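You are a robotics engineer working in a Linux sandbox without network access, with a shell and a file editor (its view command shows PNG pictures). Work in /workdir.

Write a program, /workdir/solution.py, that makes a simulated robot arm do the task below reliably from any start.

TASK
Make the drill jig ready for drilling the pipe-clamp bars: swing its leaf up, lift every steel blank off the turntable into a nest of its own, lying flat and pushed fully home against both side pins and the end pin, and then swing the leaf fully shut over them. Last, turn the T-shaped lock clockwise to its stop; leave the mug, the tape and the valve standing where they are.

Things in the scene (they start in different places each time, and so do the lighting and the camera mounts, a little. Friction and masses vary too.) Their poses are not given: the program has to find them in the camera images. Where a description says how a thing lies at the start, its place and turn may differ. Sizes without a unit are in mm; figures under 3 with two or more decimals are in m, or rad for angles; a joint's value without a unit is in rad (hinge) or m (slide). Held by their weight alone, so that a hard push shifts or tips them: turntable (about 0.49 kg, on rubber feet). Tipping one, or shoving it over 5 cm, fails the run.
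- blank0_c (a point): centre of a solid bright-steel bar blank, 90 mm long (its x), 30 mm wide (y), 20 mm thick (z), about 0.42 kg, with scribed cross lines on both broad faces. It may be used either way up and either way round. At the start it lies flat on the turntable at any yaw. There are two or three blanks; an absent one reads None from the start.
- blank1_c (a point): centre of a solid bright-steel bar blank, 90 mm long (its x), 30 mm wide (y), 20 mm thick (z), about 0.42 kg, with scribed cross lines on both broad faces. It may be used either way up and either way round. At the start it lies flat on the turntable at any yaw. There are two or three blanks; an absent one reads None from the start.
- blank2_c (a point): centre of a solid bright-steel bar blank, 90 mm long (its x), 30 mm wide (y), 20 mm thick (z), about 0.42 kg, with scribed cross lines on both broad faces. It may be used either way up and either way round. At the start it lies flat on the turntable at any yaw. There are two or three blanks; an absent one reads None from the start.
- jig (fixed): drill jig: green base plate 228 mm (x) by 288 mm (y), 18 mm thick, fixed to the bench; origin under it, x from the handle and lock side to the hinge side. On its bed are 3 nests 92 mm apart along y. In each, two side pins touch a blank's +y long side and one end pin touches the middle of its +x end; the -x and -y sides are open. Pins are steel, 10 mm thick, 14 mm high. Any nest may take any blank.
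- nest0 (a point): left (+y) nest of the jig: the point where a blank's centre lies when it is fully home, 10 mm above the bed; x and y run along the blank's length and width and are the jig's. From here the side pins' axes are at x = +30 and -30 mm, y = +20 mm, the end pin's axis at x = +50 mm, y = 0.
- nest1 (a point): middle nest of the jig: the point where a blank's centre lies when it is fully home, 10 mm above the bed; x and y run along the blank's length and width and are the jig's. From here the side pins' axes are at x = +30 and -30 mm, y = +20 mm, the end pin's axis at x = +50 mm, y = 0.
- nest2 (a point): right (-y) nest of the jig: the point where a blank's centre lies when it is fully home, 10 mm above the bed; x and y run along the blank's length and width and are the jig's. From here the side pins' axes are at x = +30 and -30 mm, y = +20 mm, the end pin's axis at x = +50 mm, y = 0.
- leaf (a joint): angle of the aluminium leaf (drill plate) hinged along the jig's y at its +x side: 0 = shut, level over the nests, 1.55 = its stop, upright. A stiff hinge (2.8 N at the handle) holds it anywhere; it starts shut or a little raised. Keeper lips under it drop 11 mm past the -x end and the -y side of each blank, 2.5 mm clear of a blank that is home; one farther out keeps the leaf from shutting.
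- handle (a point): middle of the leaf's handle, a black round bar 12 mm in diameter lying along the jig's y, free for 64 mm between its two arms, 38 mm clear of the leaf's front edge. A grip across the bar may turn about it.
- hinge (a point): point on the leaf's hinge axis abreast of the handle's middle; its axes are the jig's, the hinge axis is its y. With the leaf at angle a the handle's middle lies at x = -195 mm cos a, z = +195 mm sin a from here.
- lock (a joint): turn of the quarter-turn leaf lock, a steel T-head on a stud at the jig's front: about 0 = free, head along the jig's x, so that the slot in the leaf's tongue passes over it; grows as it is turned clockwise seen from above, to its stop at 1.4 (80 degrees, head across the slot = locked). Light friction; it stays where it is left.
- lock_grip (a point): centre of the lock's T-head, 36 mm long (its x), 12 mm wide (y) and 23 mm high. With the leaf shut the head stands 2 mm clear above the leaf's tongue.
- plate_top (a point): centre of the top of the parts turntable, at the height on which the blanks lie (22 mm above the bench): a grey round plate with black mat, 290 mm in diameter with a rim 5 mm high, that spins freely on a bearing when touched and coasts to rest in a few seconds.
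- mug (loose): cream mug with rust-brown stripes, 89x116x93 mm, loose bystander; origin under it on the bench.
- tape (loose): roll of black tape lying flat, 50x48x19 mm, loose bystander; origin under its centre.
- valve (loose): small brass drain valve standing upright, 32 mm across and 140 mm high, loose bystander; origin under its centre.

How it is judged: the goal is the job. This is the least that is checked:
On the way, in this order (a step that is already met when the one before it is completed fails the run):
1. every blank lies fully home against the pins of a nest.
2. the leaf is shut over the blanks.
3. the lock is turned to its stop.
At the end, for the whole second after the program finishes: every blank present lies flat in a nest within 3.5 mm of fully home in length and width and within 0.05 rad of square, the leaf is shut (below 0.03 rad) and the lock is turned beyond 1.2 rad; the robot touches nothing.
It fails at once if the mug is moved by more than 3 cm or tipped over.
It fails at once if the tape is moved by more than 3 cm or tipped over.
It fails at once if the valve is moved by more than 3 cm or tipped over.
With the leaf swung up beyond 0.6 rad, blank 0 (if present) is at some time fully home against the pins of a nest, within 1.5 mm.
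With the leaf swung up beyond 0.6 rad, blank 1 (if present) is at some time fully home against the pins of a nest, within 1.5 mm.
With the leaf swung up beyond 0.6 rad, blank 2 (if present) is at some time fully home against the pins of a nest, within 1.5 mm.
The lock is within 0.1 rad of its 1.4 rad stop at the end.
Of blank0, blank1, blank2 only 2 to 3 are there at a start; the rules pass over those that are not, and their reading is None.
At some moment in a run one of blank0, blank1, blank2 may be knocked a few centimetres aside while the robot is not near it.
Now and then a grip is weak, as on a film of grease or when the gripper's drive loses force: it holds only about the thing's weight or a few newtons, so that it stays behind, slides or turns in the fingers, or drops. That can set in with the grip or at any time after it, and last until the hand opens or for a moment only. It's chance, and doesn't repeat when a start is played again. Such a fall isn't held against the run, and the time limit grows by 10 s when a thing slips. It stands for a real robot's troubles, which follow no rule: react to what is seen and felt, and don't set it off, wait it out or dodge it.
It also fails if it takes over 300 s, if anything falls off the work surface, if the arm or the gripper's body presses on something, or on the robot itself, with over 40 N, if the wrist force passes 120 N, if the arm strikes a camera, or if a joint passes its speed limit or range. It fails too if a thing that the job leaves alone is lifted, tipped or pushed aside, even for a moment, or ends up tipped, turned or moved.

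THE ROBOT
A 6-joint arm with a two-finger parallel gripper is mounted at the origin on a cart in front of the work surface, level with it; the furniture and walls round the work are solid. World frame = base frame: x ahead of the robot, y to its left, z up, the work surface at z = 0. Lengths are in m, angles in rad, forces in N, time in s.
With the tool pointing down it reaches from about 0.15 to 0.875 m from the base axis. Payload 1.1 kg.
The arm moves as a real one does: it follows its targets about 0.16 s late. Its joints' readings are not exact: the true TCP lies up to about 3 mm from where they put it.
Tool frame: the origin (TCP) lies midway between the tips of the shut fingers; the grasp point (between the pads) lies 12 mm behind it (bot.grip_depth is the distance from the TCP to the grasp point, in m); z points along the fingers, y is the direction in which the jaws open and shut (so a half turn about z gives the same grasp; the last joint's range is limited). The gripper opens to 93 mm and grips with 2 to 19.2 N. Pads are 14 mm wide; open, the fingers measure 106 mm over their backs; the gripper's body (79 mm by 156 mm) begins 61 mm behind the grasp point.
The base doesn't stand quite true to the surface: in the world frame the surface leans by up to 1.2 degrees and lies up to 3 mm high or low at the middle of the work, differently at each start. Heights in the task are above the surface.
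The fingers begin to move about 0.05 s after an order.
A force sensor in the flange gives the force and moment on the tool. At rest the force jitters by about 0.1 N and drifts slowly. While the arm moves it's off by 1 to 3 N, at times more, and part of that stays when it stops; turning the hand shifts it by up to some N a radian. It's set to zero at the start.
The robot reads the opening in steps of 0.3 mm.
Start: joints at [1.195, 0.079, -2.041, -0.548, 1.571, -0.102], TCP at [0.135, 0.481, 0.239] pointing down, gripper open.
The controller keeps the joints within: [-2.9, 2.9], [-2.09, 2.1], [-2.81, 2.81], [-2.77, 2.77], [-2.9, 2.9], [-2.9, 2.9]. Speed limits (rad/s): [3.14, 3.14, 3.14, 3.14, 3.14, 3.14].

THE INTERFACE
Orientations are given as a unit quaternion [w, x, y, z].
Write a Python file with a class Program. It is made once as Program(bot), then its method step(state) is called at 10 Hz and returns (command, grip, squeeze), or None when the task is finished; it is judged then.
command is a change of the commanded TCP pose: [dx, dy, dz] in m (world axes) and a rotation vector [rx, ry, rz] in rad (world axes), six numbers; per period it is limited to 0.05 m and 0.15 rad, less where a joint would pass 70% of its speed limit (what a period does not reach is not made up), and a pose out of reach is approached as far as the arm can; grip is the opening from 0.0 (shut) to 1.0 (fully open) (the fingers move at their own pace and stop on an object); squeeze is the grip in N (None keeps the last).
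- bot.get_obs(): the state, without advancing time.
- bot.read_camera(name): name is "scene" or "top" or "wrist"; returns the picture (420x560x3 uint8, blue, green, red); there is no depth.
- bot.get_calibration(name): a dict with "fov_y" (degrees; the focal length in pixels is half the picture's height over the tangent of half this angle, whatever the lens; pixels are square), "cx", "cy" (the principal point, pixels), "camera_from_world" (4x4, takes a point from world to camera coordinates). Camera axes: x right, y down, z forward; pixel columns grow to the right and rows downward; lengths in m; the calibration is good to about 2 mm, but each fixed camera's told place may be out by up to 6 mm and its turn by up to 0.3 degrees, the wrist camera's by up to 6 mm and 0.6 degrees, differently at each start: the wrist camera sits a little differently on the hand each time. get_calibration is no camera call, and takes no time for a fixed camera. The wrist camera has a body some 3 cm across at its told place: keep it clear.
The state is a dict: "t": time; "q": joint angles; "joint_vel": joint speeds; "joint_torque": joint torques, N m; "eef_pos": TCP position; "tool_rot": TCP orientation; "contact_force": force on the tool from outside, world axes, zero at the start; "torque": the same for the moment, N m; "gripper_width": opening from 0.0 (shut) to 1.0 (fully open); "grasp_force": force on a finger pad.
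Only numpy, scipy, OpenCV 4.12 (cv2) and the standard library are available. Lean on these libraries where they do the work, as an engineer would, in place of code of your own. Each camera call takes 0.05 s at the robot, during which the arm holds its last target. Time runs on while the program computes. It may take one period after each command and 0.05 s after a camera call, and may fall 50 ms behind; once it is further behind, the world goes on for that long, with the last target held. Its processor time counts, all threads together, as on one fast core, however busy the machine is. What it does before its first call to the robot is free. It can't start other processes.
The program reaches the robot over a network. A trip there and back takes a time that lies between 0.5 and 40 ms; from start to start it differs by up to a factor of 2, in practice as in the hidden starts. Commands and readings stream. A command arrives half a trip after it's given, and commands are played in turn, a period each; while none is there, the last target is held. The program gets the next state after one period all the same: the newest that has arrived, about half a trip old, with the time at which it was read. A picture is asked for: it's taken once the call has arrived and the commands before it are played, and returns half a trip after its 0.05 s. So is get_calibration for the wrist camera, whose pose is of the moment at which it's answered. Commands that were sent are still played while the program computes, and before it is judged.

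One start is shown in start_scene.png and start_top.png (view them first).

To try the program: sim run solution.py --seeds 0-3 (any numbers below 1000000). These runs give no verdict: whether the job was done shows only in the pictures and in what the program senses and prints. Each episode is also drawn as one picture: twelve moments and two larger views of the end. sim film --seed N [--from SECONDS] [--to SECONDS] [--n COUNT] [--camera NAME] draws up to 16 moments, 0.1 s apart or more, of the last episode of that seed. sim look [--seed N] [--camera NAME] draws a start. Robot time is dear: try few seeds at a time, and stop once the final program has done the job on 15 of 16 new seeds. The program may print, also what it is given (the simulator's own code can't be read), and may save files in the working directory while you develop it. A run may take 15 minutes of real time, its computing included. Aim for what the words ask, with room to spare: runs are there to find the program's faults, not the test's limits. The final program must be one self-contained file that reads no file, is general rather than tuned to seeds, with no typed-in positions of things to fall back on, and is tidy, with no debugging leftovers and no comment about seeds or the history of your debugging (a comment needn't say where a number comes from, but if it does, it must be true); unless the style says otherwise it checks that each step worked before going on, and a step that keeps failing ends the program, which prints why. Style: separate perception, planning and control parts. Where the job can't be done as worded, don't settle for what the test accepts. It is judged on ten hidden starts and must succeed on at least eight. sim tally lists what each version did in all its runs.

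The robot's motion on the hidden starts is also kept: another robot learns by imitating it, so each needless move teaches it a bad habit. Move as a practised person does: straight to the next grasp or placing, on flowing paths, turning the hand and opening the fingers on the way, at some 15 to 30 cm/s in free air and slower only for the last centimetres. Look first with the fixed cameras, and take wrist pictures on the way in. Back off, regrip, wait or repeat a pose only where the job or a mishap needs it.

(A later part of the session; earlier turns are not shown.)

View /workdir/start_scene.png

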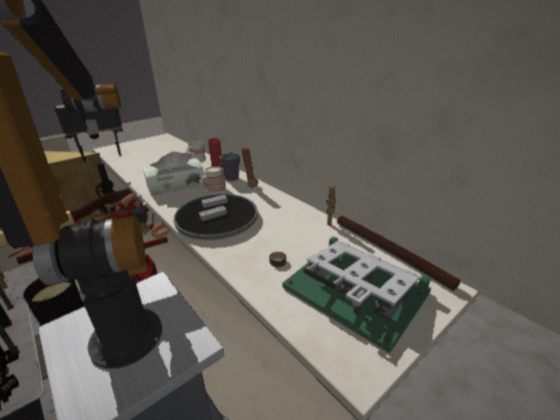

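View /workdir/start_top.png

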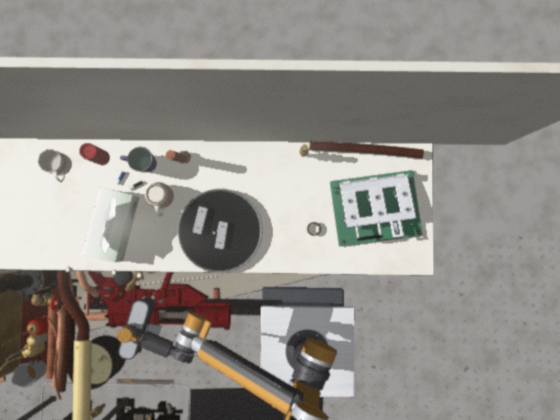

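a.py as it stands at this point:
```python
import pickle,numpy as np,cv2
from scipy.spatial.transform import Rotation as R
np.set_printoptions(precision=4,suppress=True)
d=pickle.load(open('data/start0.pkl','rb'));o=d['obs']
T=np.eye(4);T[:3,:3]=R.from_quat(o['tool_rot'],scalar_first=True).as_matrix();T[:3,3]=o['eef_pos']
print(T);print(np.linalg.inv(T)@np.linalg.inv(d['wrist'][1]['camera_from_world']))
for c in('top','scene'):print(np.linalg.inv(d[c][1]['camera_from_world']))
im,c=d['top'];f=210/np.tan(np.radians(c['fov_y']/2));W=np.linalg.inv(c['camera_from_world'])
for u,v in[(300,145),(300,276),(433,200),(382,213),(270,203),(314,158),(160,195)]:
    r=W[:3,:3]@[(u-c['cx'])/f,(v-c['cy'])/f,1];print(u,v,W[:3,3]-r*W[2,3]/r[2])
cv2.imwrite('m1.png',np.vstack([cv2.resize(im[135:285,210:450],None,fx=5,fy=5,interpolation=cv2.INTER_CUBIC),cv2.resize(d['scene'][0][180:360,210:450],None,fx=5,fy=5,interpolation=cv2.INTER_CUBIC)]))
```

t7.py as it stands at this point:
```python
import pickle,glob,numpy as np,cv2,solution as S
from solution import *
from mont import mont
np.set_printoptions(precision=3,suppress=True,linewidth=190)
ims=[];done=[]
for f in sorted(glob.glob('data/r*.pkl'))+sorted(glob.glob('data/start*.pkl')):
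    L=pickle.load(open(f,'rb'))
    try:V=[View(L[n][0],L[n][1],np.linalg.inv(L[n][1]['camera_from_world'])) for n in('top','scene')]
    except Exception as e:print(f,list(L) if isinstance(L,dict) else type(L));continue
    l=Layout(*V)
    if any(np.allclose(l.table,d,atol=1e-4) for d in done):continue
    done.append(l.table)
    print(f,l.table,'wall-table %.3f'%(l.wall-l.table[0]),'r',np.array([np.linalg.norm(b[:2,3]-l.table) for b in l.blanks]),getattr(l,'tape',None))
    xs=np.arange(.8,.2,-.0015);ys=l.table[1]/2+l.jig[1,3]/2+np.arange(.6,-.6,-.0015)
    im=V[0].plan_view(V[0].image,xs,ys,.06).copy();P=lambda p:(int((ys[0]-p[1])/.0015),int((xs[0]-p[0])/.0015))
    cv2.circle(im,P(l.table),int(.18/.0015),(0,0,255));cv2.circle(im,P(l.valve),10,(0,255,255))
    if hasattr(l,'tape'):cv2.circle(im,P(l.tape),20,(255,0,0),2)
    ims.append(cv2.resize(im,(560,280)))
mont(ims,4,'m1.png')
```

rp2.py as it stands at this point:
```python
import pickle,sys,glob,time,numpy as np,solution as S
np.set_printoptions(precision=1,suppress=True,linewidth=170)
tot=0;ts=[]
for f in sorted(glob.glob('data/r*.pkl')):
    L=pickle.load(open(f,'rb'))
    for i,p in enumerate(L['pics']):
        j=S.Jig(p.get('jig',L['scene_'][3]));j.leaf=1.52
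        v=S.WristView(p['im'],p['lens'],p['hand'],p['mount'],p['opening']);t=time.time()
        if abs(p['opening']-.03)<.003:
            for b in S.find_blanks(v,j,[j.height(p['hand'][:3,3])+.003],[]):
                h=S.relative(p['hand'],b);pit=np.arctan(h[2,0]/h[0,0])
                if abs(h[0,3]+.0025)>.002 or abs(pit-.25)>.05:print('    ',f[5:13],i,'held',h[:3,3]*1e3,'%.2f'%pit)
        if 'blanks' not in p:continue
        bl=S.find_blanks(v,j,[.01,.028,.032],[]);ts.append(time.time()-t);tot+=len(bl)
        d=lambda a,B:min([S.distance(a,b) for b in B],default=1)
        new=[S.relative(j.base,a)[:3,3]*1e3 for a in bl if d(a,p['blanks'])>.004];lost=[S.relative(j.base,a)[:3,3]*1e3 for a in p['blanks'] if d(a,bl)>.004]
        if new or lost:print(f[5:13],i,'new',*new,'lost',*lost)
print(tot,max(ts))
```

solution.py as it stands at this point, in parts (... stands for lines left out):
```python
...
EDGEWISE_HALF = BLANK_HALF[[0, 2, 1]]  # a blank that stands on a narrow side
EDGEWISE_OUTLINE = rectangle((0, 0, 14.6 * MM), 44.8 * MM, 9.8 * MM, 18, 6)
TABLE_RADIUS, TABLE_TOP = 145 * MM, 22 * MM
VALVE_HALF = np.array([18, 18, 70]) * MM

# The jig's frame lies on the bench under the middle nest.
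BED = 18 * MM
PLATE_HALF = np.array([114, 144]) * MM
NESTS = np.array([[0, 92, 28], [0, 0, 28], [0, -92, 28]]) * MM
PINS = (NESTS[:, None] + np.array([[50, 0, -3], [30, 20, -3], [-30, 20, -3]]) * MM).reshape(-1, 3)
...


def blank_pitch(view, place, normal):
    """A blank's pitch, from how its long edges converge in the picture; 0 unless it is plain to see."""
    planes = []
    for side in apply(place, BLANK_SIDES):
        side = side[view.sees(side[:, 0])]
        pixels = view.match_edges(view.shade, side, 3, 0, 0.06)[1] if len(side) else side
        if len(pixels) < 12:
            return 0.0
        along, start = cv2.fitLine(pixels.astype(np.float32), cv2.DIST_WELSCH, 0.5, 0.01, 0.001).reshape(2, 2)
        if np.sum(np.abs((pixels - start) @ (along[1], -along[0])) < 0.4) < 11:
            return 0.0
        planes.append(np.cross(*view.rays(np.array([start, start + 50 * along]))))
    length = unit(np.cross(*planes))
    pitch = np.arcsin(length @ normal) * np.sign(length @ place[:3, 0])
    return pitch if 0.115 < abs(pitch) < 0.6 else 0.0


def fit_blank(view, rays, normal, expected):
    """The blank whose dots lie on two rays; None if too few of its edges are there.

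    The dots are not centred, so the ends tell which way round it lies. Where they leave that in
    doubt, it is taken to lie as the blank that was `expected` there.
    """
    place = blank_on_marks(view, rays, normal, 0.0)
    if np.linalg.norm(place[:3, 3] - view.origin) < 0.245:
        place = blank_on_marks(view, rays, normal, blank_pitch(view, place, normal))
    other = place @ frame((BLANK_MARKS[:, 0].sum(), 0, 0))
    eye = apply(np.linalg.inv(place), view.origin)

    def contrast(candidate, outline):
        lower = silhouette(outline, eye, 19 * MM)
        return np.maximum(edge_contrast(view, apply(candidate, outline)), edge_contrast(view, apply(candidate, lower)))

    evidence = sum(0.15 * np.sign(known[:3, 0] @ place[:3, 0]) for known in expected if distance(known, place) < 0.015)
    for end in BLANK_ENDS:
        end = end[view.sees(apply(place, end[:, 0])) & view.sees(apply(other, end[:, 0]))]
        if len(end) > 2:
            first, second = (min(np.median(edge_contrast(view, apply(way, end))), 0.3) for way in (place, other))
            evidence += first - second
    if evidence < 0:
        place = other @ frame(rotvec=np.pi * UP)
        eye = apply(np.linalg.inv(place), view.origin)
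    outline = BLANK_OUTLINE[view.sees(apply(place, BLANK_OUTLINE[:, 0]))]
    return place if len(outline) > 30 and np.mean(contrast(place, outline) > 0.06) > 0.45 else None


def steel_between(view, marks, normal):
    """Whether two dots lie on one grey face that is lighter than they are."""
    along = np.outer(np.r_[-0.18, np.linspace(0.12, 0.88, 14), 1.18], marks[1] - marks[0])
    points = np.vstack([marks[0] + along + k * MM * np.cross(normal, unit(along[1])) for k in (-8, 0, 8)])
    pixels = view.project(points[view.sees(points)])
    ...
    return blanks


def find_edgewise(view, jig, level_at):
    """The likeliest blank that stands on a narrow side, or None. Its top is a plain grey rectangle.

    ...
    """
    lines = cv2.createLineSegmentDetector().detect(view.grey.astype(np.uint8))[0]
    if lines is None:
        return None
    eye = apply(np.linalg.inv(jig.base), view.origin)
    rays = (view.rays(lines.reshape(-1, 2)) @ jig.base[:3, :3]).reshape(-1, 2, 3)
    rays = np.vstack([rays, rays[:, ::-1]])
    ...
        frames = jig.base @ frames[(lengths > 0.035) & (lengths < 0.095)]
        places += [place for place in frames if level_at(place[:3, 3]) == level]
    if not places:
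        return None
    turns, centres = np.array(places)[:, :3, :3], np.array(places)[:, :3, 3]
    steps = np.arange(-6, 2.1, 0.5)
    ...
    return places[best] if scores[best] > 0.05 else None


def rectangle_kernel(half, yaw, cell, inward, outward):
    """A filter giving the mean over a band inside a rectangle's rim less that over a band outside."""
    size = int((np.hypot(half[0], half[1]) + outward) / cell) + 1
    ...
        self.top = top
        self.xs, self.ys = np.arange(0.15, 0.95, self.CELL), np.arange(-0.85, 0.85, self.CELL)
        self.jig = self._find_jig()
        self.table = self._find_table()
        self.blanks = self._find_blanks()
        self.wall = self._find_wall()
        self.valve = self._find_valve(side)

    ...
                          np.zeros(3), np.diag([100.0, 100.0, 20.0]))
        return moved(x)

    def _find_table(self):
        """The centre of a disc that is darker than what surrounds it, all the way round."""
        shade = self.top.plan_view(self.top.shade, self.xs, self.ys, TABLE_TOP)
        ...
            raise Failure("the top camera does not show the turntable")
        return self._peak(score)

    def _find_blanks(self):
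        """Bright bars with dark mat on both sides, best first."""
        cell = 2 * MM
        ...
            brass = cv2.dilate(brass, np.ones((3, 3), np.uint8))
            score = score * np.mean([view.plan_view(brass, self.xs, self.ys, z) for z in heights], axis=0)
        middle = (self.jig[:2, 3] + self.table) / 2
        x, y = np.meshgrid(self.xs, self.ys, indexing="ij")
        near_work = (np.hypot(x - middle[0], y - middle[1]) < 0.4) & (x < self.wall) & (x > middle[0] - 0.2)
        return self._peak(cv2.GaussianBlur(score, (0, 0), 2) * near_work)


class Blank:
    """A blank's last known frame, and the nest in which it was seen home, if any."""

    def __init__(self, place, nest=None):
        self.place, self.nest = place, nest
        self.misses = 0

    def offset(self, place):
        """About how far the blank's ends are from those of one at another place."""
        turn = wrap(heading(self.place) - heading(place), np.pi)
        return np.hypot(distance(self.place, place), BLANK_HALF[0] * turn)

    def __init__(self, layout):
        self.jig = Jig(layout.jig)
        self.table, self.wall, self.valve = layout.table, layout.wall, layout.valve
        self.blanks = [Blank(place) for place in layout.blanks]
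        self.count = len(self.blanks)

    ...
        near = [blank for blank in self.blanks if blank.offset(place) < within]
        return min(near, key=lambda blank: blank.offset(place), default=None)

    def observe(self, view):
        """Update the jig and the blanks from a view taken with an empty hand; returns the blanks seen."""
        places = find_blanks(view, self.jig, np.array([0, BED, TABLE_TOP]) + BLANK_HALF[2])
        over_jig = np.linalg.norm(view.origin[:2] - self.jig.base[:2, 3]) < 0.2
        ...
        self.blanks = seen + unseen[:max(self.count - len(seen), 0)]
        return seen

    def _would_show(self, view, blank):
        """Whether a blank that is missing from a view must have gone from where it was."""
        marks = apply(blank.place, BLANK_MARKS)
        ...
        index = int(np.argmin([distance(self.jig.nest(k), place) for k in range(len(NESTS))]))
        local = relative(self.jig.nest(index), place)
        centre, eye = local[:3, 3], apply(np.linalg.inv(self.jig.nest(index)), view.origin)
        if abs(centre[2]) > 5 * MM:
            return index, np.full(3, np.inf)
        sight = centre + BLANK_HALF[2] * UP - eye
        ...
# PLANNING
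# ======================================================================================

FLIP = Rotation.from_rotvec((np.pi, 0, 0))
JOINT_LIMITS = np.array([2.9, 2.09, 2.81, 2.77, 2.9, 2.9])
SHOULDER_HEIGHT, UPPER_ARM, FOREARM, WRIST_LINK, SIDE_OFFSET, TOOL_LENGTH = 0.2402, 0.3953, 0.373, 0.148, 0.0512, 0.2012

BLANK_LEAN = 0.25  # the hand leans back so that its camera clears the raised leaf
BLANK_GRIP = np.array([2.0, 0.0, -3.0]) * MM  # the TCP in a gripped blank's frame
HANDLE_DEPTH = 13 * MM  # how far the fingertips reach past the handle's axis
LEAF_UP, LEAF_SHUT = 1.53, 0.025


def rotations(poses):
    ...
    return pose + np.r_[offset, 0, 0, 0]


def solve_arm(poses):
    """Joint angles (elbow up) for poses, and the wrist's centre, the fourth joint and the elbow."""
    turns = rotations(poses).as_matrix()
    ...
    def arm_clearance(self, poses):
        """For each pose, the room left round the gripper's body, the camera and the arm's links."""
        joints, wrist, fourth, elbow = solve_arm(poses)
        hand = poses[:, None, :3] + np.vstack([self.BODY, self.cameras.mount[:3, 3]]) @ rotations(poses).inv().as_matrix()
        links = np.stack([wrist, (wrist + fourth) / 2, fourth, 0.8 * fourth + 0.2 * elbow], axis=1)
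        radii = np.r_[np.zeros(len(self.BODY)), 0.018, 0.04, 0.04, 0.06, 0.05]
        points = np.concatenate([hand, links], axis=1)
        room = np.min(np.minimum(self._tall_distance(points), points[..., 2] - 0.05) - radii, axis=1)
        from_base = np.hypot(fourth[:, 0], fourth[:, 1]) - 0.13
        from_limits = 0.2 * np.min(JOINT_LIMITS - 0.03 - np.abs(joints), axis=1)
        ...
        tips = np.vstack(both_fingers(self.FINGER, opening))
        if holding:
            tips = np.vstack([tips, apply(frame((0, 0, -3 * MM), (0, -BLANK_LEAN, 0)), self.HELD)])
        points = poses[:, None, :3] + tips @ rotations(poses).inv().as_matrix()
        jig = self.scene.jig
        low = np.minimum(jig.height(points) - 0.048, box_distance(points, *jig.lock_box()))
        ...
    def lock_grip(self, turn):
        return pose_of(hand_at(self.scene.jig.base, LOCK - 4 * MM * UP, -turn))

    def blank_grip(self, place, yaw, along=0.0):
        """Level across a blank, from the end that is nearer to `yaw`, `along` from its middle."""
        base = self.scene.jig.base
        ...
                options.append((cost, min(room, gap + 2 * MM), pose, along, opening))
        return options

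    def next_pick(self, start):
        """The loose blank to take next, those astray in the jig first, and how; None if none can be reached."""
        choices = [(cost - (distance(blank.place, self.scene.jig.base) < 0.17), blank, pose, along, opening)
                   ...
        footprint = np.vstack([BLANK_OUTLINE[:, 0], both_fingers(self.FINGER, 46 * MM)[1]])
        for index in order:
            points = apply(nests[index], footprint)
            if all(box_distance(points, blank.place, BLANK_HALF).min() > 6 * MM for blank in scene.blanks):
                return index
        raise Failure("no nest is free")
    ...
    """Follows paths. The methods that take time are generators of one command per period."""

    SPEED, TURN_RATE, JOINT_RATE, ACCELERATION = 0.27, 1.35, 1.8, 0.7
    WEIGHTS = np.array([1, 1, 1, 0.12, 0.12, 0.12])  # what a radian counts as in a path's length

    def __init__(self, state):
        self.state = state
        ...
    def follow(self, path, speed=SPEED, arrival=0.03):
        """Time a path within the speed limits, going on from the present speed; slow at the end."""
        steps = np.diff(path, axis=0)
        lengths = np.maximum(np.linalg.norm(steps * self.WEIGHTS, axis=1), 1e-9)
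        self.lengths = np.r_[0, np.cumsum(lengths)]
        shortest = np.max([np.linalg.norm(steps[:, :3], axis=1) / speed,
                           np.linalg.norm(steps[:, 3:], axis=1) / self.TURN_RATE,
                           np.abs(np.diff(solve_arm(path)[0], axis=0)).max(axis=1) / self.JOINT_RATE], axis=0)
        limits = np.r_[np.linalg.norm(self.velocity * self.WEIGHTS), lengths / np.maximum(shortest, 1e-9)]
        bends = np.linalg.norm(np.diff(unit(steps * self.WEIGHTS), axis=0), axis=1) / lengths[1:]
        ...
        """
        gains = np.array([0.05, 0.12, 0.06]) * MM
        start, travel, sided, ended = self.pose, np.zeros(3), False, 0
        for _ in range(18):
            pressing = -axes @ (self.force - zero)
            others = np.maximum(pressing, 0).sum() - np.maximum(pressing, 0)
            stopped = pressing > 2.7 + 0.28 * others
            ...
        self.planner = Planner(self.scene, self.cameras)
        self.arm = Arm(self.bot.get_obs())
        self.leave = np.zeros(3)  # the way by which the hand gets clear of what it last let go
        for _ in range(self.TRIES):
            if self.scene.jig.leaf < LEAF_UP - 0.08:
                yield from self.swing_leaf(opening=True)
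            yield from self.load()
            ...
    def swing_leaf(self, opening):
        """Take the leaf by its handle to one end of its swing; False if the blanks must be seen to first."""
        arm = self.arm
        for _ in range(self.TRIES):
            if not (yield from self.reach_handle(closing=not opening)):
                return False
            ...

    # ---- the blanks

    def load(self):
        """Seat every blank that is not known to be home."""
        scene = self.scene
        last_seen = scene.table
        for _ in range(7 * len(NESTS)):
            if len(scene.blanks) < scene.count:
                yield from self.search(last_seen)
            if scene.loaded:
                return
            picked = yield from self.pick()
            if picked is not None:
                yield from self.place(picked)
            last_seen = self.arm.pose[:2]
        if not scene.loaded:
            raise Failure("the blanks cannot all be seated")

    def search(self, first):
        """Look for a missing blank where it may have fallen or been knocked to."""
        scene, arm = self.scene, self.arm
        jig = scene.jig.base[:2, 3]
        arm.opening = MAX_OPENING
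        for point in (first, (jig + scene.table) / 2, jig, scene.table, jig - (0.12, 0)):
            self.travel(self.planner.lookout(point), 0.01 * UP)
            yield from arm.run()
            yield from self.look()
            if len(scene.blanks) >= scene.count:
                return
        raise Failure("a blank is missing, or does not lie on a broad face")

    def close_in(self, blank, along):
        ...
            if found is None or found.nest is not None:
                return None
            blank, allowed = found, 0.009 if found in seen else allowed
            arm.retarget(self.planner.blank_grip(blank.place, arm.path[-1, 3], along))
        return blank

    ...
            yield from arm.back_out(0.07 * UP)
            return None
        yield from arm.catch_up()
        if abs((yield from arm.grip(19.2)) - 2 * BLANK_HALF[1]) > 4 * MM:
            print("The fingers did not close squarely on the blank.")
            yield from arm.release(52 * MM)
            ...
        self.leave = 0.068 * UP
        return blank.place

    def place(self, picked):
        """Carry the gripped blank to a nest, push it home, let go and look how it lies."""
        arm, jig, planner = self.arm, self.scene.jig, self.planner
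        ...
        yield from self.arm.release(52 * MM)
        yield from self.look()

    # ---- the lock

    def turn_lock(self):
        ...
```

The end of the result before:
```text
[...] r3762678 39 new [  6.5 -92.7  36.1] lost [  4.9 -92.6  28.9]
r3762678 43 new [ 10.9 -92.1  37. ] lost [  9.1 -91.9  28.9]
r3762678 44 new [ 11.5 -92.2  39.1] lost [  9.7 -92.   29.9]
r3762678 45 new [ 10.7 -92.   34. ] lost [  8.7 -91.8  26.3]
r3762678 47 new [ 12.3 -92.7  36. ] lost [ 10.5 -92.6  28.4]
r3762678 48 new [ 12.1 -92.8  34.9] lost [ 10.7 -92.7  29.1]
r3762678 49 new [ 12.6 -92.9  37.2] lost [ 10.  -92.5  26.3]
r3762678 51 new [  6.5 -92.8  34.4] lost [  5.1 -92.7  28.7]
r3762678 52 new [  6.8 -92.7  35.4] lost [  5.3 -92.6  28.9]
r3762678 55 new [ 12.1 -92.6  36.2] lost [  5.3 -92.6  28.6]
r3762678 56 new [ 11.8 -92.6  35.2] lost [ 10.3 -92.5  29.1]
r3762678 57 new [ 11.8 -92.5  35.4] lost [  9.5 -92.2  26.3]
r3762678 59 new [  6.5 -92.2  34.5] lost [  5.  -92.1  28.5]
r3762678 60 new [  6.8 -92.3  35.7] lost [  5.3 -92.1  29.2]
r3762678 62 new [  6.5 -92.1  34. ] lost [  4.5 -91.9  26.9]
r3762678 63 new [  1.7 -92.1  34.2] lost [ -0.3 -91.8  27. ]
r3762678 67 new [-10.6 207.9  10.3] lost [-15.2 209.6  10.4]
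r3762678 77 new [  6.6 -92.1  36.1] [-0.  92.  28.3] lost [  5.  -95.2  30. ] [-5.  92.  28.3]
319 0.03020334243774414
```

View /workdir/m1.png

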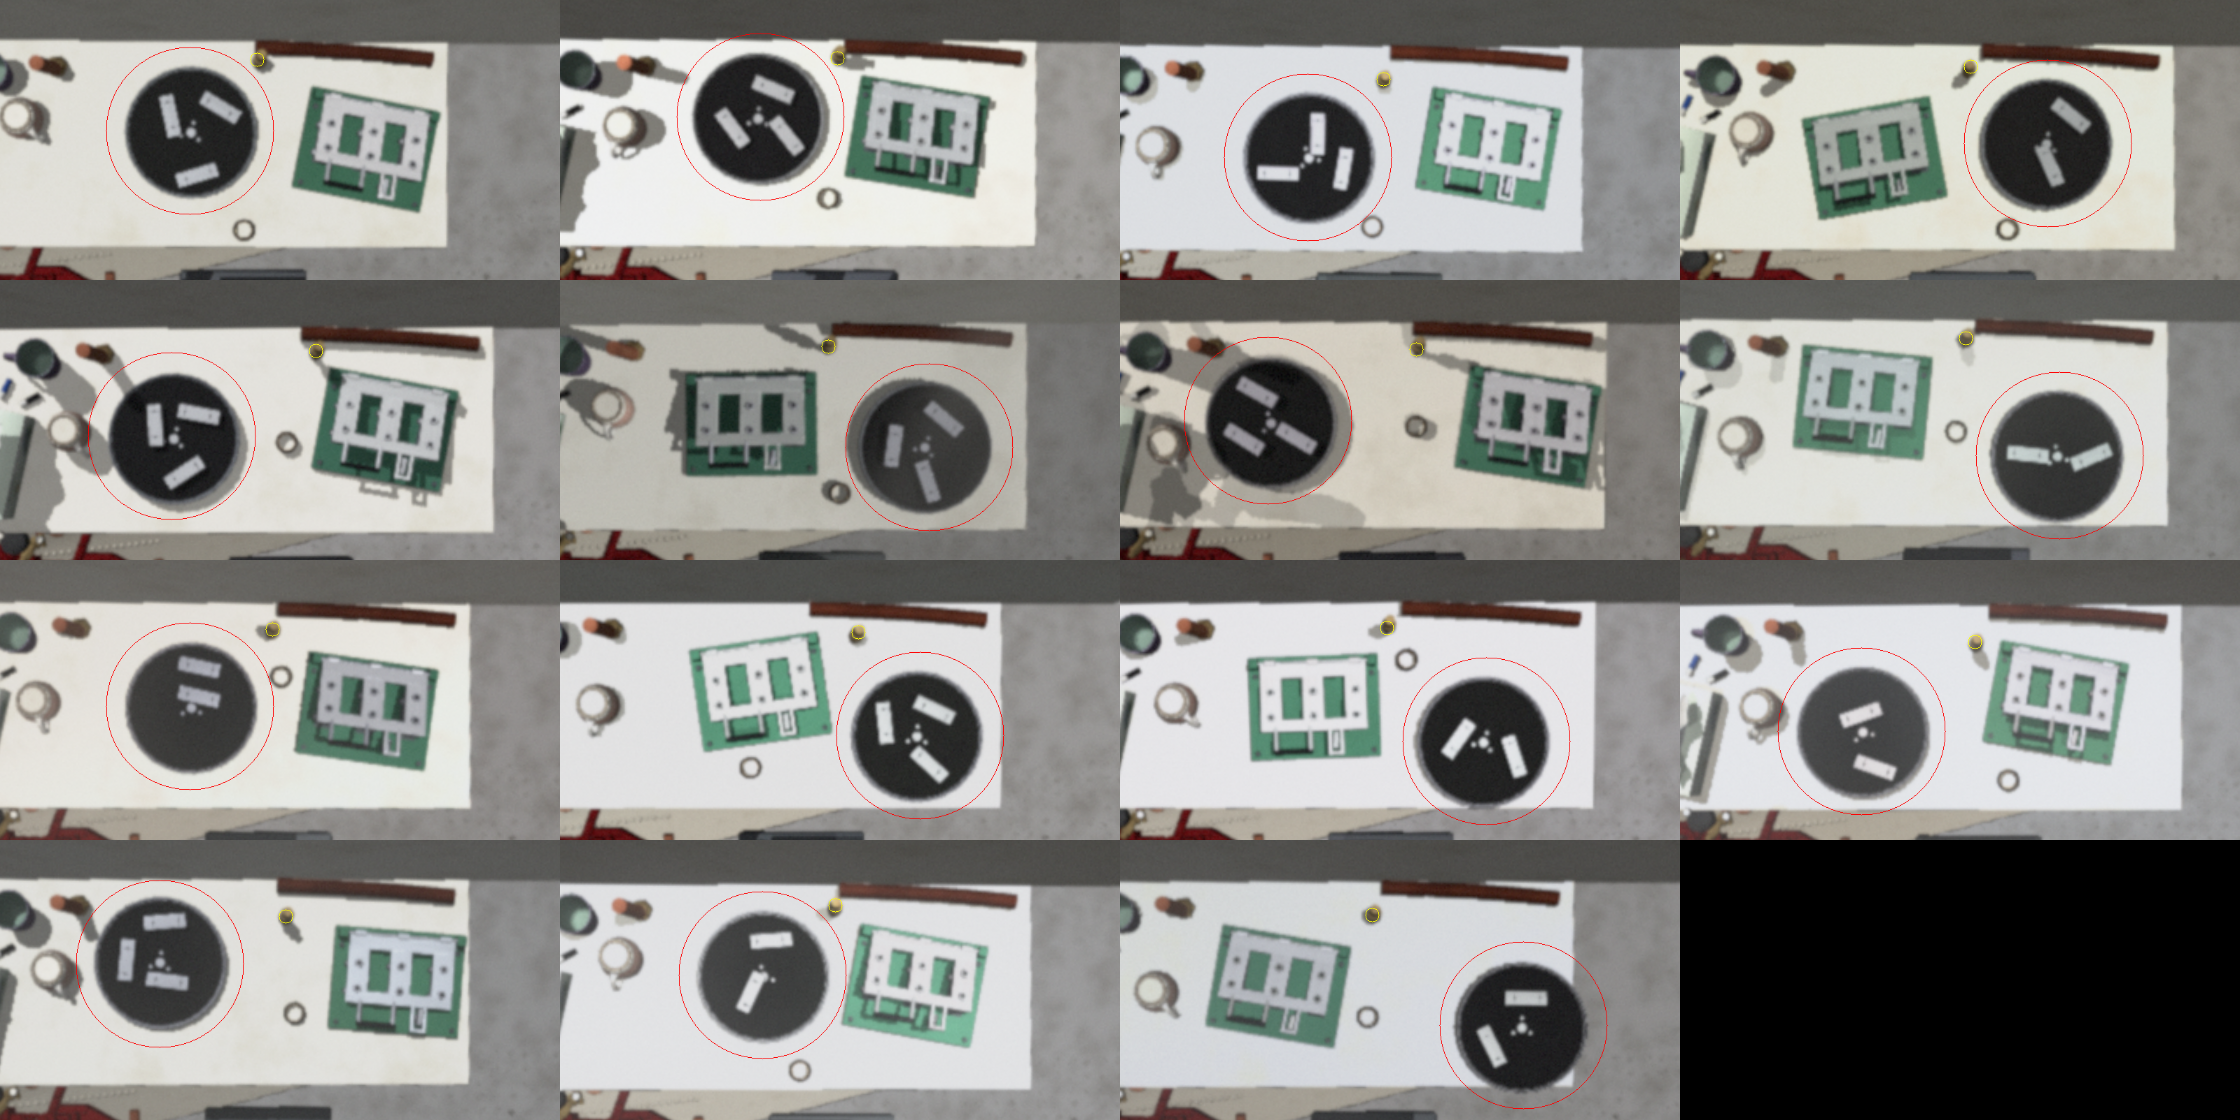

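```bash
cd /workdir && cat > e2.py <<'E'
exec(open('ed.py').read())
rep('''VALVE_HALF = np.array([18, 18, 70]) * MM
''','''VALVE_HALF = np.array([18, 18, 70]) * MM
TAPE_RADIUS, TAPE_TOP = 25 * MM, 19 * MM
''')
# pitch
rep('''in the picture; 0 unless it is plain to see."""
    planes = []''','''in the picture; None if they are unclear."""
    if np.linalg.norm(place[:3, 3] - view.origin) > 0.245:
        return None
    planes = []''')
rep('''        if len(pixels) < 12:
            return 0.0''','''        if len(pixels) < 12:
            return None''')
rep('''< 11:
            return 0.0''','''< 11:
            return None''')
rep('''    pitch = np.arcsin(length @ normal) * np.sign(length @ place[:3, 0])
    return pitch if 0.115 < abs(pitch) < 0.6 else 0.0
''','''    return np.arcsin(length @ normal) * np.sign(length @ place[:3, 0])
''')
between('def fit_blank(','def steel_between(','''def fit_blank(view, rays, normal, expected):
    """The blank whose dots lie on two rays; None if too few of its edges are there.

    The dots are not centred, so the ends tell which way round it lies. Where the picture leaves that
    or its pitch in doubt, it is taken to lie like the frame among `expected` that is at its place.
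    """
    place = blank_on_marks(view, rays, normal, 0.0)
    former = next((known[:3, 0] for known in expected if distance(known, place) < 0.015), np.zeros(3))
    same_way = np.sign(former @ place[:3, 0])
    pitch = blank_pitch(view, place, normal)
    if pitch is None:
        pitch = same_way * np.arcsin(former @ normal)
    if 0.115 < abs(pitch) < 0.6:
        place = blank_on_marks(view, rays, normal, pitch)
    other = place @ frame((BLANK_MARKS[:, 0].sum(), 0, 0))
    evidence = 0.15 * same_way
    for end in BLANK_ENDS:
        end = end[view.sees(apply(place, end[:, 0])) & view.sees(apply(other, end[:, 0]))]
        if len(end) > 2:
            first, second = (min(np.median(edge_contrast(view, apply(way, end))), 0.3) for way in (place, other))
            evidence += first - second
    if evidence < 0:
        place = other @ frame(rotvec=np.pi * UP)
    top = BLANK_OUTLINE[view.sees(apply(place, BLANK_OUTLINE[:, 0]))]
    if len(top) < 24:
        return None
    lower = silhouette(top, apply(np.linalg.inv(place), view.origin), 19 * MM)
    contrast = np.maximum(edge_contrast(view, apply(place, top)), edge_contrast(view, apply(place, lower)))
    return place if np.mean(contrast > 0.06) > 0.4 else None


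''')
between('def find_edgewise(','def rectangle_kernel(','''def edgewise_guesses(view, jig, level_at):
    """Frames of edgewise blanks whose long top edge starts with one of the picture's straight lines."""
    lines = cv2.createLineSegmentDetector().detect(view.grey.astype(np.uint8))[0]
    if lines is None:
        return []
    eye = apply(np.linalg.inv(jig.base), view.origin)
    rays = (view.rays(lines.reshape(-1, 2)) @ jig.base[:3, :3]).reshape(-1, 2, 3)
    rays = np.vstack([rays, rays[:, ::-1]])
    guesses = []
    for level, side in product(LEVELS, (1, -1)):
        ends = eye + rays * (level + 2 * EDGEWISE_HALF[2] - eye[2]) / np.minimum(rays[..., 2:], -0.3)
        lengths, along = np.linalg.norm(ends[:, 1] - ends[:, 0], axis=1), unit(ends[:, 1] - ends[:, 0])
        frames = np.tile(np.eye(4), (len(ends), 1, 1))
        frames[:, :3, 0], frames[:, :3, 1] = along, np.cross(UP, along)
        frames[:, :3, 3] = ends[:, 0] + frames[:, :3, :3] @ (EDGEWISE_HALF * (0.98, 0.98 * side, -1))
        frames = jig.base @ frames[(lengths > 0.035) & (lengths < 0.095)]
        guesses += [guess for guess in frames if level_at(guess[:3, 3]) == level]
    return guesses


def find_edgewise(view, jig, guesses):
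    """The guess that best shows a blank's unmarked narrow side, plain grey up to a sharp rim; or None."""
    if not guesses:
        return None
    steps = np.arange(-6, 2.1, 0.5)
    rim, outward = EDGEWISE_OUTLINE[:, :1], EDGEWISE_OUTLINE[:, 2:] - EDGEWISE_OUTLINE[:, :1]
    points = np.array([apply(guess, rim + steps[:, None] * outward) for guess in guesses])
    pixels = view.project(points)
    profiles = np.median(view.sample(view.shade, pixels).reshape(len(guesses), -1, 6, len(steps)), axis=2)
    sharpness = np.ptp(profiles[..., steps > -2.1], axis=2) - 1.5 * np.ptp(profiles[..., steps < -2.4], axis=2)
    parts = np.sort(np.minimum(sharpness, 0.25), axis=1)
    colours = np.median(view.sample(view.image, pixels[:, :, 0]), axis=1)
    likely = ((parts[:, 0] > -0.2) & (parts[:, 1] > 0.04)
              & (np.ptp(colours, axis=1) < 0.1 * colours.max(axis=1)) & (colours.min(axis=1) > 55)
              & (view.sees(points[:, :, -1], jig.leaf_boxes()).mean(axis=1) > 0.85))
    scores = likely * parts[:, 1:].mean(axis=1) * np.sqrt(colours[:, 1] / 200)
    return guesses[np.argmax(scores)] if scores.max() > 0.07 else None


''')
rep('''PLATE_HALF = np''','''LEVELS = np.array([0, BED, TABLE_TOP])  # the heights on which a blank may lie
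PLATE_HALF = np''')
# layout
rep('''        self.table = self._find_table()
''','''        self.table = self._find_table()
        self.tape = self._find_tape()
''')
between('    def _find_table(','    def _find_blanks(','''    def _dark_rims(self, radius, band, z):
        """For each centre, by how much a band inside a circle is darker than one outside, all round."""
        shade = self.top.plan_view(self.top.shade, self.xs, self.ys, z)
        size = int((radius + band) / self.CELL) + 2
        x, y = np.mgrid[-size:size + 1, -size:size + 1] * self.CELL
        beyond, quarter = np.hypot(x, y) - radius, (x > 0) + 2 * (y > 0)
        contrasts = []
        for index in range(4):
            outer, inner = ((side * beyond > MM) & (side * beyond < band) & (quarter == index) for side in (1, -1))
            contrasts.append(cv2.filter2D(shade, -1, outer / outer.sum() - inner / inner.sum()))
        return np.mean(contrasts, axis=0) + np.min(contrasts, axis=0)

    def _from(self, point):
        return np.hypot(self.xs[:, None] - point[0], self.ys - point[1])

    def _find_table(self):
        score = self._dark_rims(TABLE_RADIUS, 13 * MM, TABLE_TOP)
        if score.max() < 0.4:
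            raise Failure("the top camera does not show the turntable")
        return self._peak(score)

    def _find_tape(self):
        """The black ring, looked for only where a dropped blank might come near it."""
        jig = self.jig[:2, 3]
        near_work = (self._from((jig + self.table) / 2) < 0.3) & (self._from(jig) > PLATE_HALF[0] + TAPE_RADIUS)
        score = self._dark_rims(TAPE_RADIUS + 2 * MM, 10 * MM, TAPE_TOP)
        return self._peak(score * near_work * (self._from(self.table) > TABLE_RADIUS))

''')
between('        x, y = np.meshgrid(self.xs, self.ys, indexing="ij")\n        near_work','        return self._peak(cv2.Gauss','''        near_work = (self._from(middle) < 0.4) & ((self.xs < self.wall) & (self.xs > middle[0] - 0.2))[:, None]
''')
between('class Blank:','    def offset(','''class Blank:
    """A blank's last known frame, how it stands, and the nest in which it was seen home, if any."""

    def __init__(self, place, nest=None, edgewise=False):
        self.place, self.nest, self.edgewise = place, nest, edgewise
        self.half = EDGEWISE_HALF if edgewise else BLANK_HALF
        self.misses = 0

''')
rep('''        self.table, self.wall, self.valve = layout.table, layout.wall, layout.valve
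''','''        self.table, self.wall, self.valve, self.tape = layout.table, layout.wall, layout.valve, layout.tape
''')
between('    def observe(self, view):\n        """Update the jig and','    def _would_show','''    def level_at(self, point):
        if np.all(np.abs((point - self.jig.base[:3, 3]) @ self.jig.base[:3, :2]) < PLATE_HALF):
            return BED
        return TABLE_TOP if np.linalg.norm(point[:2] - self.table) < TABLE_RADIUS else 0.0

    def observe(self, view):
        """Update the jig and the blanks from a view taken with an empty hand; returns the blanks seen."""
        former = [blank.place for blank in self.blanks]
        places = find_blanks(view, self.jig, LEVELS + BLANK_HALF[2], former)
        over_jig = np.linalg.norm(view.origin[:2] - self.jig.base[:2, 3]) < 0.2
        jig_seen = over_jig and self.jig.observe(view, places + former)
        seen = [Blank(place) for place in places]
        if len(self.blanks) < self.count or any(blank.edgewise for blank in self.blanks):
            flat = places + [blank.place for blank in self.blanks if blank.nest is not None]
            guesses = [guess for guess in edgewise_guesses(view, self.jig, self.level_at)
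                       if all(distance(guess, place) > 24 * MM for place in flat)]
            place = find_edgewise(view, self.jig, guesses)
            if place is not None:
                seen.append(Blank(place, edgewise=True))
        strays = []
        for blank in seen:
            known = self.nearest(blank.place, 20 * MM)
            blank.nest = known.nest if known and known.offset(blank.place) < 8 * MM else None
            if jig_seen and not blank.edgewise:
                blank.nest = self._nest_holding(view, blank.place, blank.nest)
            if known:
                self.blanks.remove(known)
            else:
                strays.append(blank.place)
        self._keep_unseen(view, seen, strays)
        return seen

    def _keep_unseen(self, view, seen, strays):
        """Keep the blanks that a view does not show, but not those that have become its strays."""
        def from_strays(blank):
            return min((distance(blank.place, place) for place in strays), default=np.inf)

        for blank in self.blanks:
            if self._would_show(view, blank):
                blank.nest, blank.misses = None, blank.misses + 1
        unseen = sorted((blank for blank in self.blanks if blank.misses < 2),
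                        key=lambda blank: (blank.misses, -from_strays(blank)))
        sure = sum(not blank.edgewise for blank in seen)
        sure += sum(blank.nest is not None and from_strays(blank) > 0.08 for blank in unseen)
        self.count = min(max(self.count, sure), len(NESTS))
        self.blanks = (seen + unseen)[:self.count]

''')
rep('''        if abs(centre[2]) > 5 * MM:''','''        if abs(centre[2]) > 5 * MM or abs(local[2, 0]) > 0.1:''')
# planning
rep('''BLANK_GRIP = np.array([2.0, 0.0, -3.0]) * MM  # the TCP in a gripped blank's frame
''','''BLANK_GRIP = np.array([2.0, 0.0, -3.0]) * MM  # the TCP in a gripped blank's frame
EDGEWISE_GRIP = np.array([2.0, 0.0, 4.0]) * MM
TIPPING = 0.75  # the roll at which an edgewise blank is let go; beyond 0.59 it falls on its broad face
''')
between('    def blank_grip(','    def next_pick(','''    def blank_grip(self, blank, yaw, along=0.0):
        """Across a blank, from the end that is nearer to `yaw`, `along` from its middle.

        The hand leans with a blank whose far end is raised, but never less than for a level one.
        """
        base = self.scene.jig.base
        local = relative(base, blank.place)
        wanted = yaw - heading(base)
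        turn = wanted + wrap(heading(local) - wanted, np.pi)
        rise = local[2, 0] * np.cos(turn - heading(local))
        point = (EDGEWISE_GRIP if blank.edgewise else BLANK_GRIP) + along * np.array([1, 0, rise])
        return pose_of(hand_at(base @ frame(local[:3, 3], turn * UP), point, lean=BLANK_LEAN + np.clip(rise, 0, 0.2)))

    def _low_distance(self, points, blank):
        """Distance to the low things round a blank."""
        scene, jig = self.scene, self.scene.jig
        boxes = [(other.place, other.half) for other in scene.blanks if other is not blank]
        boxes += [jig.lock_box(), *jig.pin_boxes()]
        rounds = []
        if blank and scene.level_at(blank.place[:3, 3]) == 0:
            boxes.append((jig.base, np.r_[PLATE_HALF, BED]))
            rounds = [(scene.table, TABLE_RADIUS), (scene.tape, TAPE_RADIUS + 5 * MM)]
        return np.min([box_distance(points, *box) for box in boxes]
                      + [np.linalg.norm(points[..., :2] - centre, axis=-1) - radius for centre, radius in rounds], axis=0)

    def grip_options(self, blank, start):
        """(cost, room, pose, along, opening) for each way of gripping a blank."""
        ways = list(product((0, np.pi), np.array([0, 10, -10, 22, -22]) * MM))
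        poses = np.array([self.blank_grip(blank, heading(blank.place) + flip, along) for flip, along in ways])
        rooms = np.minimum(self.arm_clearance(poses), self.arm_clearance(shifted(poses, 0.05 * UP)))
        options = []
        for opening in 2 * blank.half[1] + np.array([22, 9]) * MM:
            tips = on_hands(poses, np.vstack(both_fingers(self.FINGER, opening)))
            for pose, (_, along), room, gap in zip(poses, ways, rooms, self._low_distance(tips, blank).min(axis=1)):
                turning = abs(pose[3] - start[3]) + abs(pose[3] - heading(self.scene.jig.base))
                cost = (np.linalg.norm(pose[:3] - start[:3]) + 0.1 * turning + 30 * abs(along) - 8 * opening
                        + 100 * max(self.MARGIN - room, 0) + 200 * max(5 * MM - gap, 0))
                options.append((cost, min(room, gap + 3 * MM), pose, along, opening))
        return options

    def tipping_place(self, start):
        """A free spot on the turntable for an edgewise blank: the pose to let go at, and where it will lie."""
        scene = self.scene
        base, poses, landings = scene.jig.base, [], []
        centre = apply(np.linalg.inv(base), (*scene.table, 0))[:2]
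        spots = [(x, y) for x, y in product(np.arange(-2, 3) * 35 * MM, repeat=2) if np.hypot(x, y) < 0.08]
        for spot, yaw, side in product(spots, (0, -0.7, 0.7), (1, -1)):
            landings.append(base @ frame((*(centre + spot), TABLE_TOP + BLANK_HALF[2]), yaw * UP))
            pivot = frame(BLANK_HALF * (0, -side, -1) + 5 * MM * UP, (-side * TIPPING, 0, 0))
            grip = EDGEWISE_HALF * (0, -side, 1) + EDGEWISE_GRIP
            poses.append(pose_of(hand_at(landings[-1] @ pivot, grip, lean=BLANK_LEAN)))
        poses = np.array(poses)
        body = on_hands(poses, self.BODY)
        footprints = np.array([apply(landing, BLANK_OUTLINE[::2, 0] * (1, 1.6, 0)) for landing in landings])
        room = np.min([self._low_distance(np.concatenate([body, footprints], axis=1), None).min(axis=1),
                       TABLE_RADIUS + 0.02 - np.linalg.norm(body[..., :2] - scene.table, axis=-1).max(axis=1),
                       self.arm_clearance(poses) + 0.025], axis=0)
        best = np.argmax(np.minimum(room, 0.012) - 0.005 * np.linalg.norm((poses - start) * Arm.WEIGHTS, axis=1))
        if room[best] < 0:
            raise Failure("there is no room on the turntable to lay a blank flat")
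        return poses[best], landings[best]

''')
rep("np.linalg.norm((poses - start) * Arm.WEIGHTS, axis=1)","np.linalg.norm((poses - start) * WEIGHTS, axis=1)")
rep('''    WEIGHTS = np.array([1, 1, 1, 0.12, 0.12, 0.12])  # what a radian counts as in a path's length
''','')
rep('self.WEIGHTS','WEIGHTS')
rep('''FLIP = Rotation''','''WEIGHTS = np.array([1, 1, 1, 0.12, 0.12, 0.12])  # what a radian counts as in the length of a move
FLIP = Rotation''')
rep('''def solve_arm(''','''def on_hands(poses, points):
    """Points of the tool's frame in the world, for each pose."""
    return poses[:, None, :3] + points @ rotations(poses).inv().as_matrix()


def solve_arm(''')
rep("poses[:, None, :3] + np.vstack([self.BODY, self.cameras.mount[:3, 3]]) @ rotations(poses).inv().as_matrix()","on_hands(poses, np.vstack([self.BODY, self.cameras.mount[:3, 3]]))")
rep("poses[:, None, :3] + tips @ rotations(poses).inv().as_matrix()","on_hands(poses, tips)")
rep("np.minimum(self._tall_distance(points), points[..., 2] - 0.05) - radii","np.minimum(self._tall_distance(points), self.scene.jig.height(points) - 0.05) - radii")
rep("box_distance(points, blank.place, BLANK_HALF).min() > 6","box_distance(points, blank.place, blank.half).min() > 6")
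rep("        for _ in range(18):\n            pressing","        for _ in range(22):\n            pressing")
# task
between('    def load(self):','    def search(','''    def load(self):
        """Seat every blank that is not known to be home."""
        scene = self.scene
        for _ in range(8 * len(NESTS)):
            if len(scene.blanks) < scene.count:
                yield from self.search()
            if scene.loaded:
                return
            picked = yield from self.pick()
            self.last_handled = self.arm.pose[:2]
            if picked is not None:
                yield from (self.lay_flat() if self.arm.width < 25 * MM else self.place(picked))
        if not scene.loaded:
            raise Failure("the blanks cannot all be seated")

''')
rep("def search(self, first):","def search(self):")
rep("for point in (first, (jig + scene.table) / 2, jig, scene.table, jig - (0.12, 0)):","""middle = (jig + scene.table) / 2
        for point in (self.last_handled, middle, jig, scene.table, middle - (0.12, 0), 1.6 * jig - 0.6 * middle):""")
rep('"a blank is missing, or does not lie on a broad face"','"a blank cannot be found"')
rep('''        for _ in range(self.TRIES):
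            if self.scene.jig.leaf <''','''        self.last_handled = self.scene.table  # where to look first for a missing blank
        for _ in range(self.TRIES):
            if self.scene.jig.leaf <''')
rep("self.planner.blank_grip(blank.place, arm.path","self.planner.blank_grip(blank, arm.path")
rep('''        if abs((yield from arm.grip(19.2)) - 2 * BLANK_HALF[1]) > 4 * MM:''','''        if np.abs((yield from arm.grip(19.2)) - 2 * BLANK_HALF[1:]).min() > 3 * MM:''')
between('    def place(self, picked):','    # ---- the lock','''    def dropped(self):
        return self.arm.width < 17 * MM

    def place(self, picked):
        """Carry the gripped blank to a nest, push it home, let go and look how it lies."""
        arm, jig, planner = self.arm, self.scene.jig, self.planner
        index = planner.next_nest(picked)
        standoff = np.array([8.0 if distance(picked, jig.nest(index)) < 0.02 else 4.5, 3.5, 1.0]) * MM
        in_hand = relative(arm.hand, picked)
        in_hand[1, 3] = 0.0

        def axes():
            return jig.base[:3, :3].T * [[1], [1], [-1]]

        def goal():
            return shifted(planner.nest_grip(index, in_hand), -standoff @ axes())

        self.travel(goal(), 0.075 * UP, holding=True)
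        held = yield from arm.run(0.044, unless=self.dropped)
        if held:
            view = yield from self.picture()
            expected = view.hand @ in_hand
            for place in find_blanks(view, jig, [jig.height(expected[:3, 3])], [expected]):
                if distance(place, expected) < 0.03:
                    in_hand = relative(view.hand, place)
                    standoff[0] += np.clip(distance(place, expected) - 3.5 * MM, 0, 4 * MM)
            jig.observe(view, [view.hand @ in_hand] + [blank.place for blank in self.scene.blanks])
            arm.retarget(goal())
            held = yield from arm.run(0.015, unless=self.dropped)
        if held:
            zero = arm.force
            yield from arm.run(unless=lambda: (arm.force - zero)[2] > 6)
            yield from arm.slide_home(axes(), standoff, zero)
        self.last_handled = arm.hand[:2, 3]
        yield from (self.inspect(arm.hand @ in_hand) if held and not self.dropped() else self.recover())

    def inspect(self, place):
        """Let go of the blank in a nest and look, while rising, whether it lies home."""
        arm, placed = self.arm, Blank(place)
        self.scene.blanks.append(placed)
        yield from arm.release(52 * MM)
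        arm.follow(spline([arm.pose, shifted(arm.pose, rotations(arm.pose).apply((0, 0, -0.12)))]), 0.15, 0.15)
        yield from arm.run(0.075)
        for _ in range(3):
            yield from self.look()
            if placed not in self.scene.blanks:  # a sighting has taken its place
                break

    def lay_flat(self):
        """Set a blank that is held by its broad faces down on the turntable, rolled past its tipping point."""
        arm = self.arm
        print("A blank stood on its narrow side.")
        goal, landing = self.planner.tipping_place(arm.pose)
        self.travel(goal, 0.06 * UP, holding=True)
        held = yield from arm.run(unless=self.dropped)
        self.last_handled = arm.hand[:2, 3]
        if not held:
            yield from self.recover()
            return
        yield from arm.catch_up()
        yield from arm.release(29 * MM)
        self.scene.blanks.append(Blank(landing))
        arm.follow(spline([arm.pose, shifted(arm.pose, rotations(goal).apply((0, 0, -0.07)))]), 0.15, 0.15)
        yield from arm.run(0.04)
        self.leave = 0.04 * UP

    def recover(self):
        """After a slip, stop, get the fingers clear of what lies below, and look."""
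        arm = self.arm
        print("The blank slipped from the fingers.")
        yield from arm.brake()
        yield from arm.release(52 * MM)
        height = self.scene.jig.height(arm.pose[:3])
        if height < 0.07:
            yield from arm.back_out((0.09 - height) * UP)
        yield from self.look()

''')
save()
E
python3 e2.py && python3 t7.py >/dev/null && python3 - <<'E'
import re
s=open('rp2.py').read()
print()
E
python3 rp2.py | grep -v "r3283068\|r3762678"; awk 'length>120{print FILENAME": "FNR}' solution.py; python3 -m pyflakes solution.py
```

View /workdir/m1.png

```text

r3060350 9 new lost [-137.4  352.7   31.5]
     r3060350 11 held [ 0.5  0.  -2.4] 0.23
r3245375 10 new lost [15.8 90.4 64.3]
r3245375 19 new lost [14.9 -2.  69.8]
r3245375 20 new lost [16.4  0.9 78.6]
     r3286361 17 held [ 0.4  0.1 -3.7] 0.25
r3286361 19 new [ -0.1 -92.8  26.7] lost
     r3286361 24 held [ 0.7  0.1 -3.6] 0.24
     r3286361 24 held [ 15.2 -62.7  18.8] 0.24
     r3286361 24 held [ 8.7 72.7  4.8] 0.24
r3286361 26 new [ -0.  -92.4  27.8] lost
r3286361 28 new lost [16.2 72.2 68.1]
r3286361 29 new [-0.1  0.1 29.2] [  0.2 -96.1  29.2] lost
r3479123 11 new [-126.2 -381.8   36.8] lost
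r3482906 8 new [-135.1  607.1   29.4] lost [-137.1  602.5   29.5]
r3488208 8 new [-92.6 497.3  28.7] lost
     r3488208 15 held [ 0.2 -0.  -3.8] 0.25
     r3488208 15 held [ 18.4 -69.4  15.3] 0.25
r3488208 16 new lost [-0.1 -0.2 29.4]
r3644688 5 new lost [-60.9 -59.2  61.9]
r3644688 8 new [-60.2 -71.1  38.1] lost [-63.1 -71.1  27.9]
r3644688 13 new lost [-75.9   4.3   8.8]
r3644688 19 new [-60.  -71.1  39. ] lost [-64.5 -70.5  24.5]
r3654523 10 new lost [ -43.7 -165.1   60.1]
r3654523 13 new [ -61.9 -176.3    7.5] lost [ -60.2 -176.4   11.2]
r3654523 20 new lost [  0.1 -93.2  26.6]
r3654523 22 new lost [  0.2 -93.8  25.6]
319 0.023899316787719727
solution.py: 475
solution.py: 1037
```

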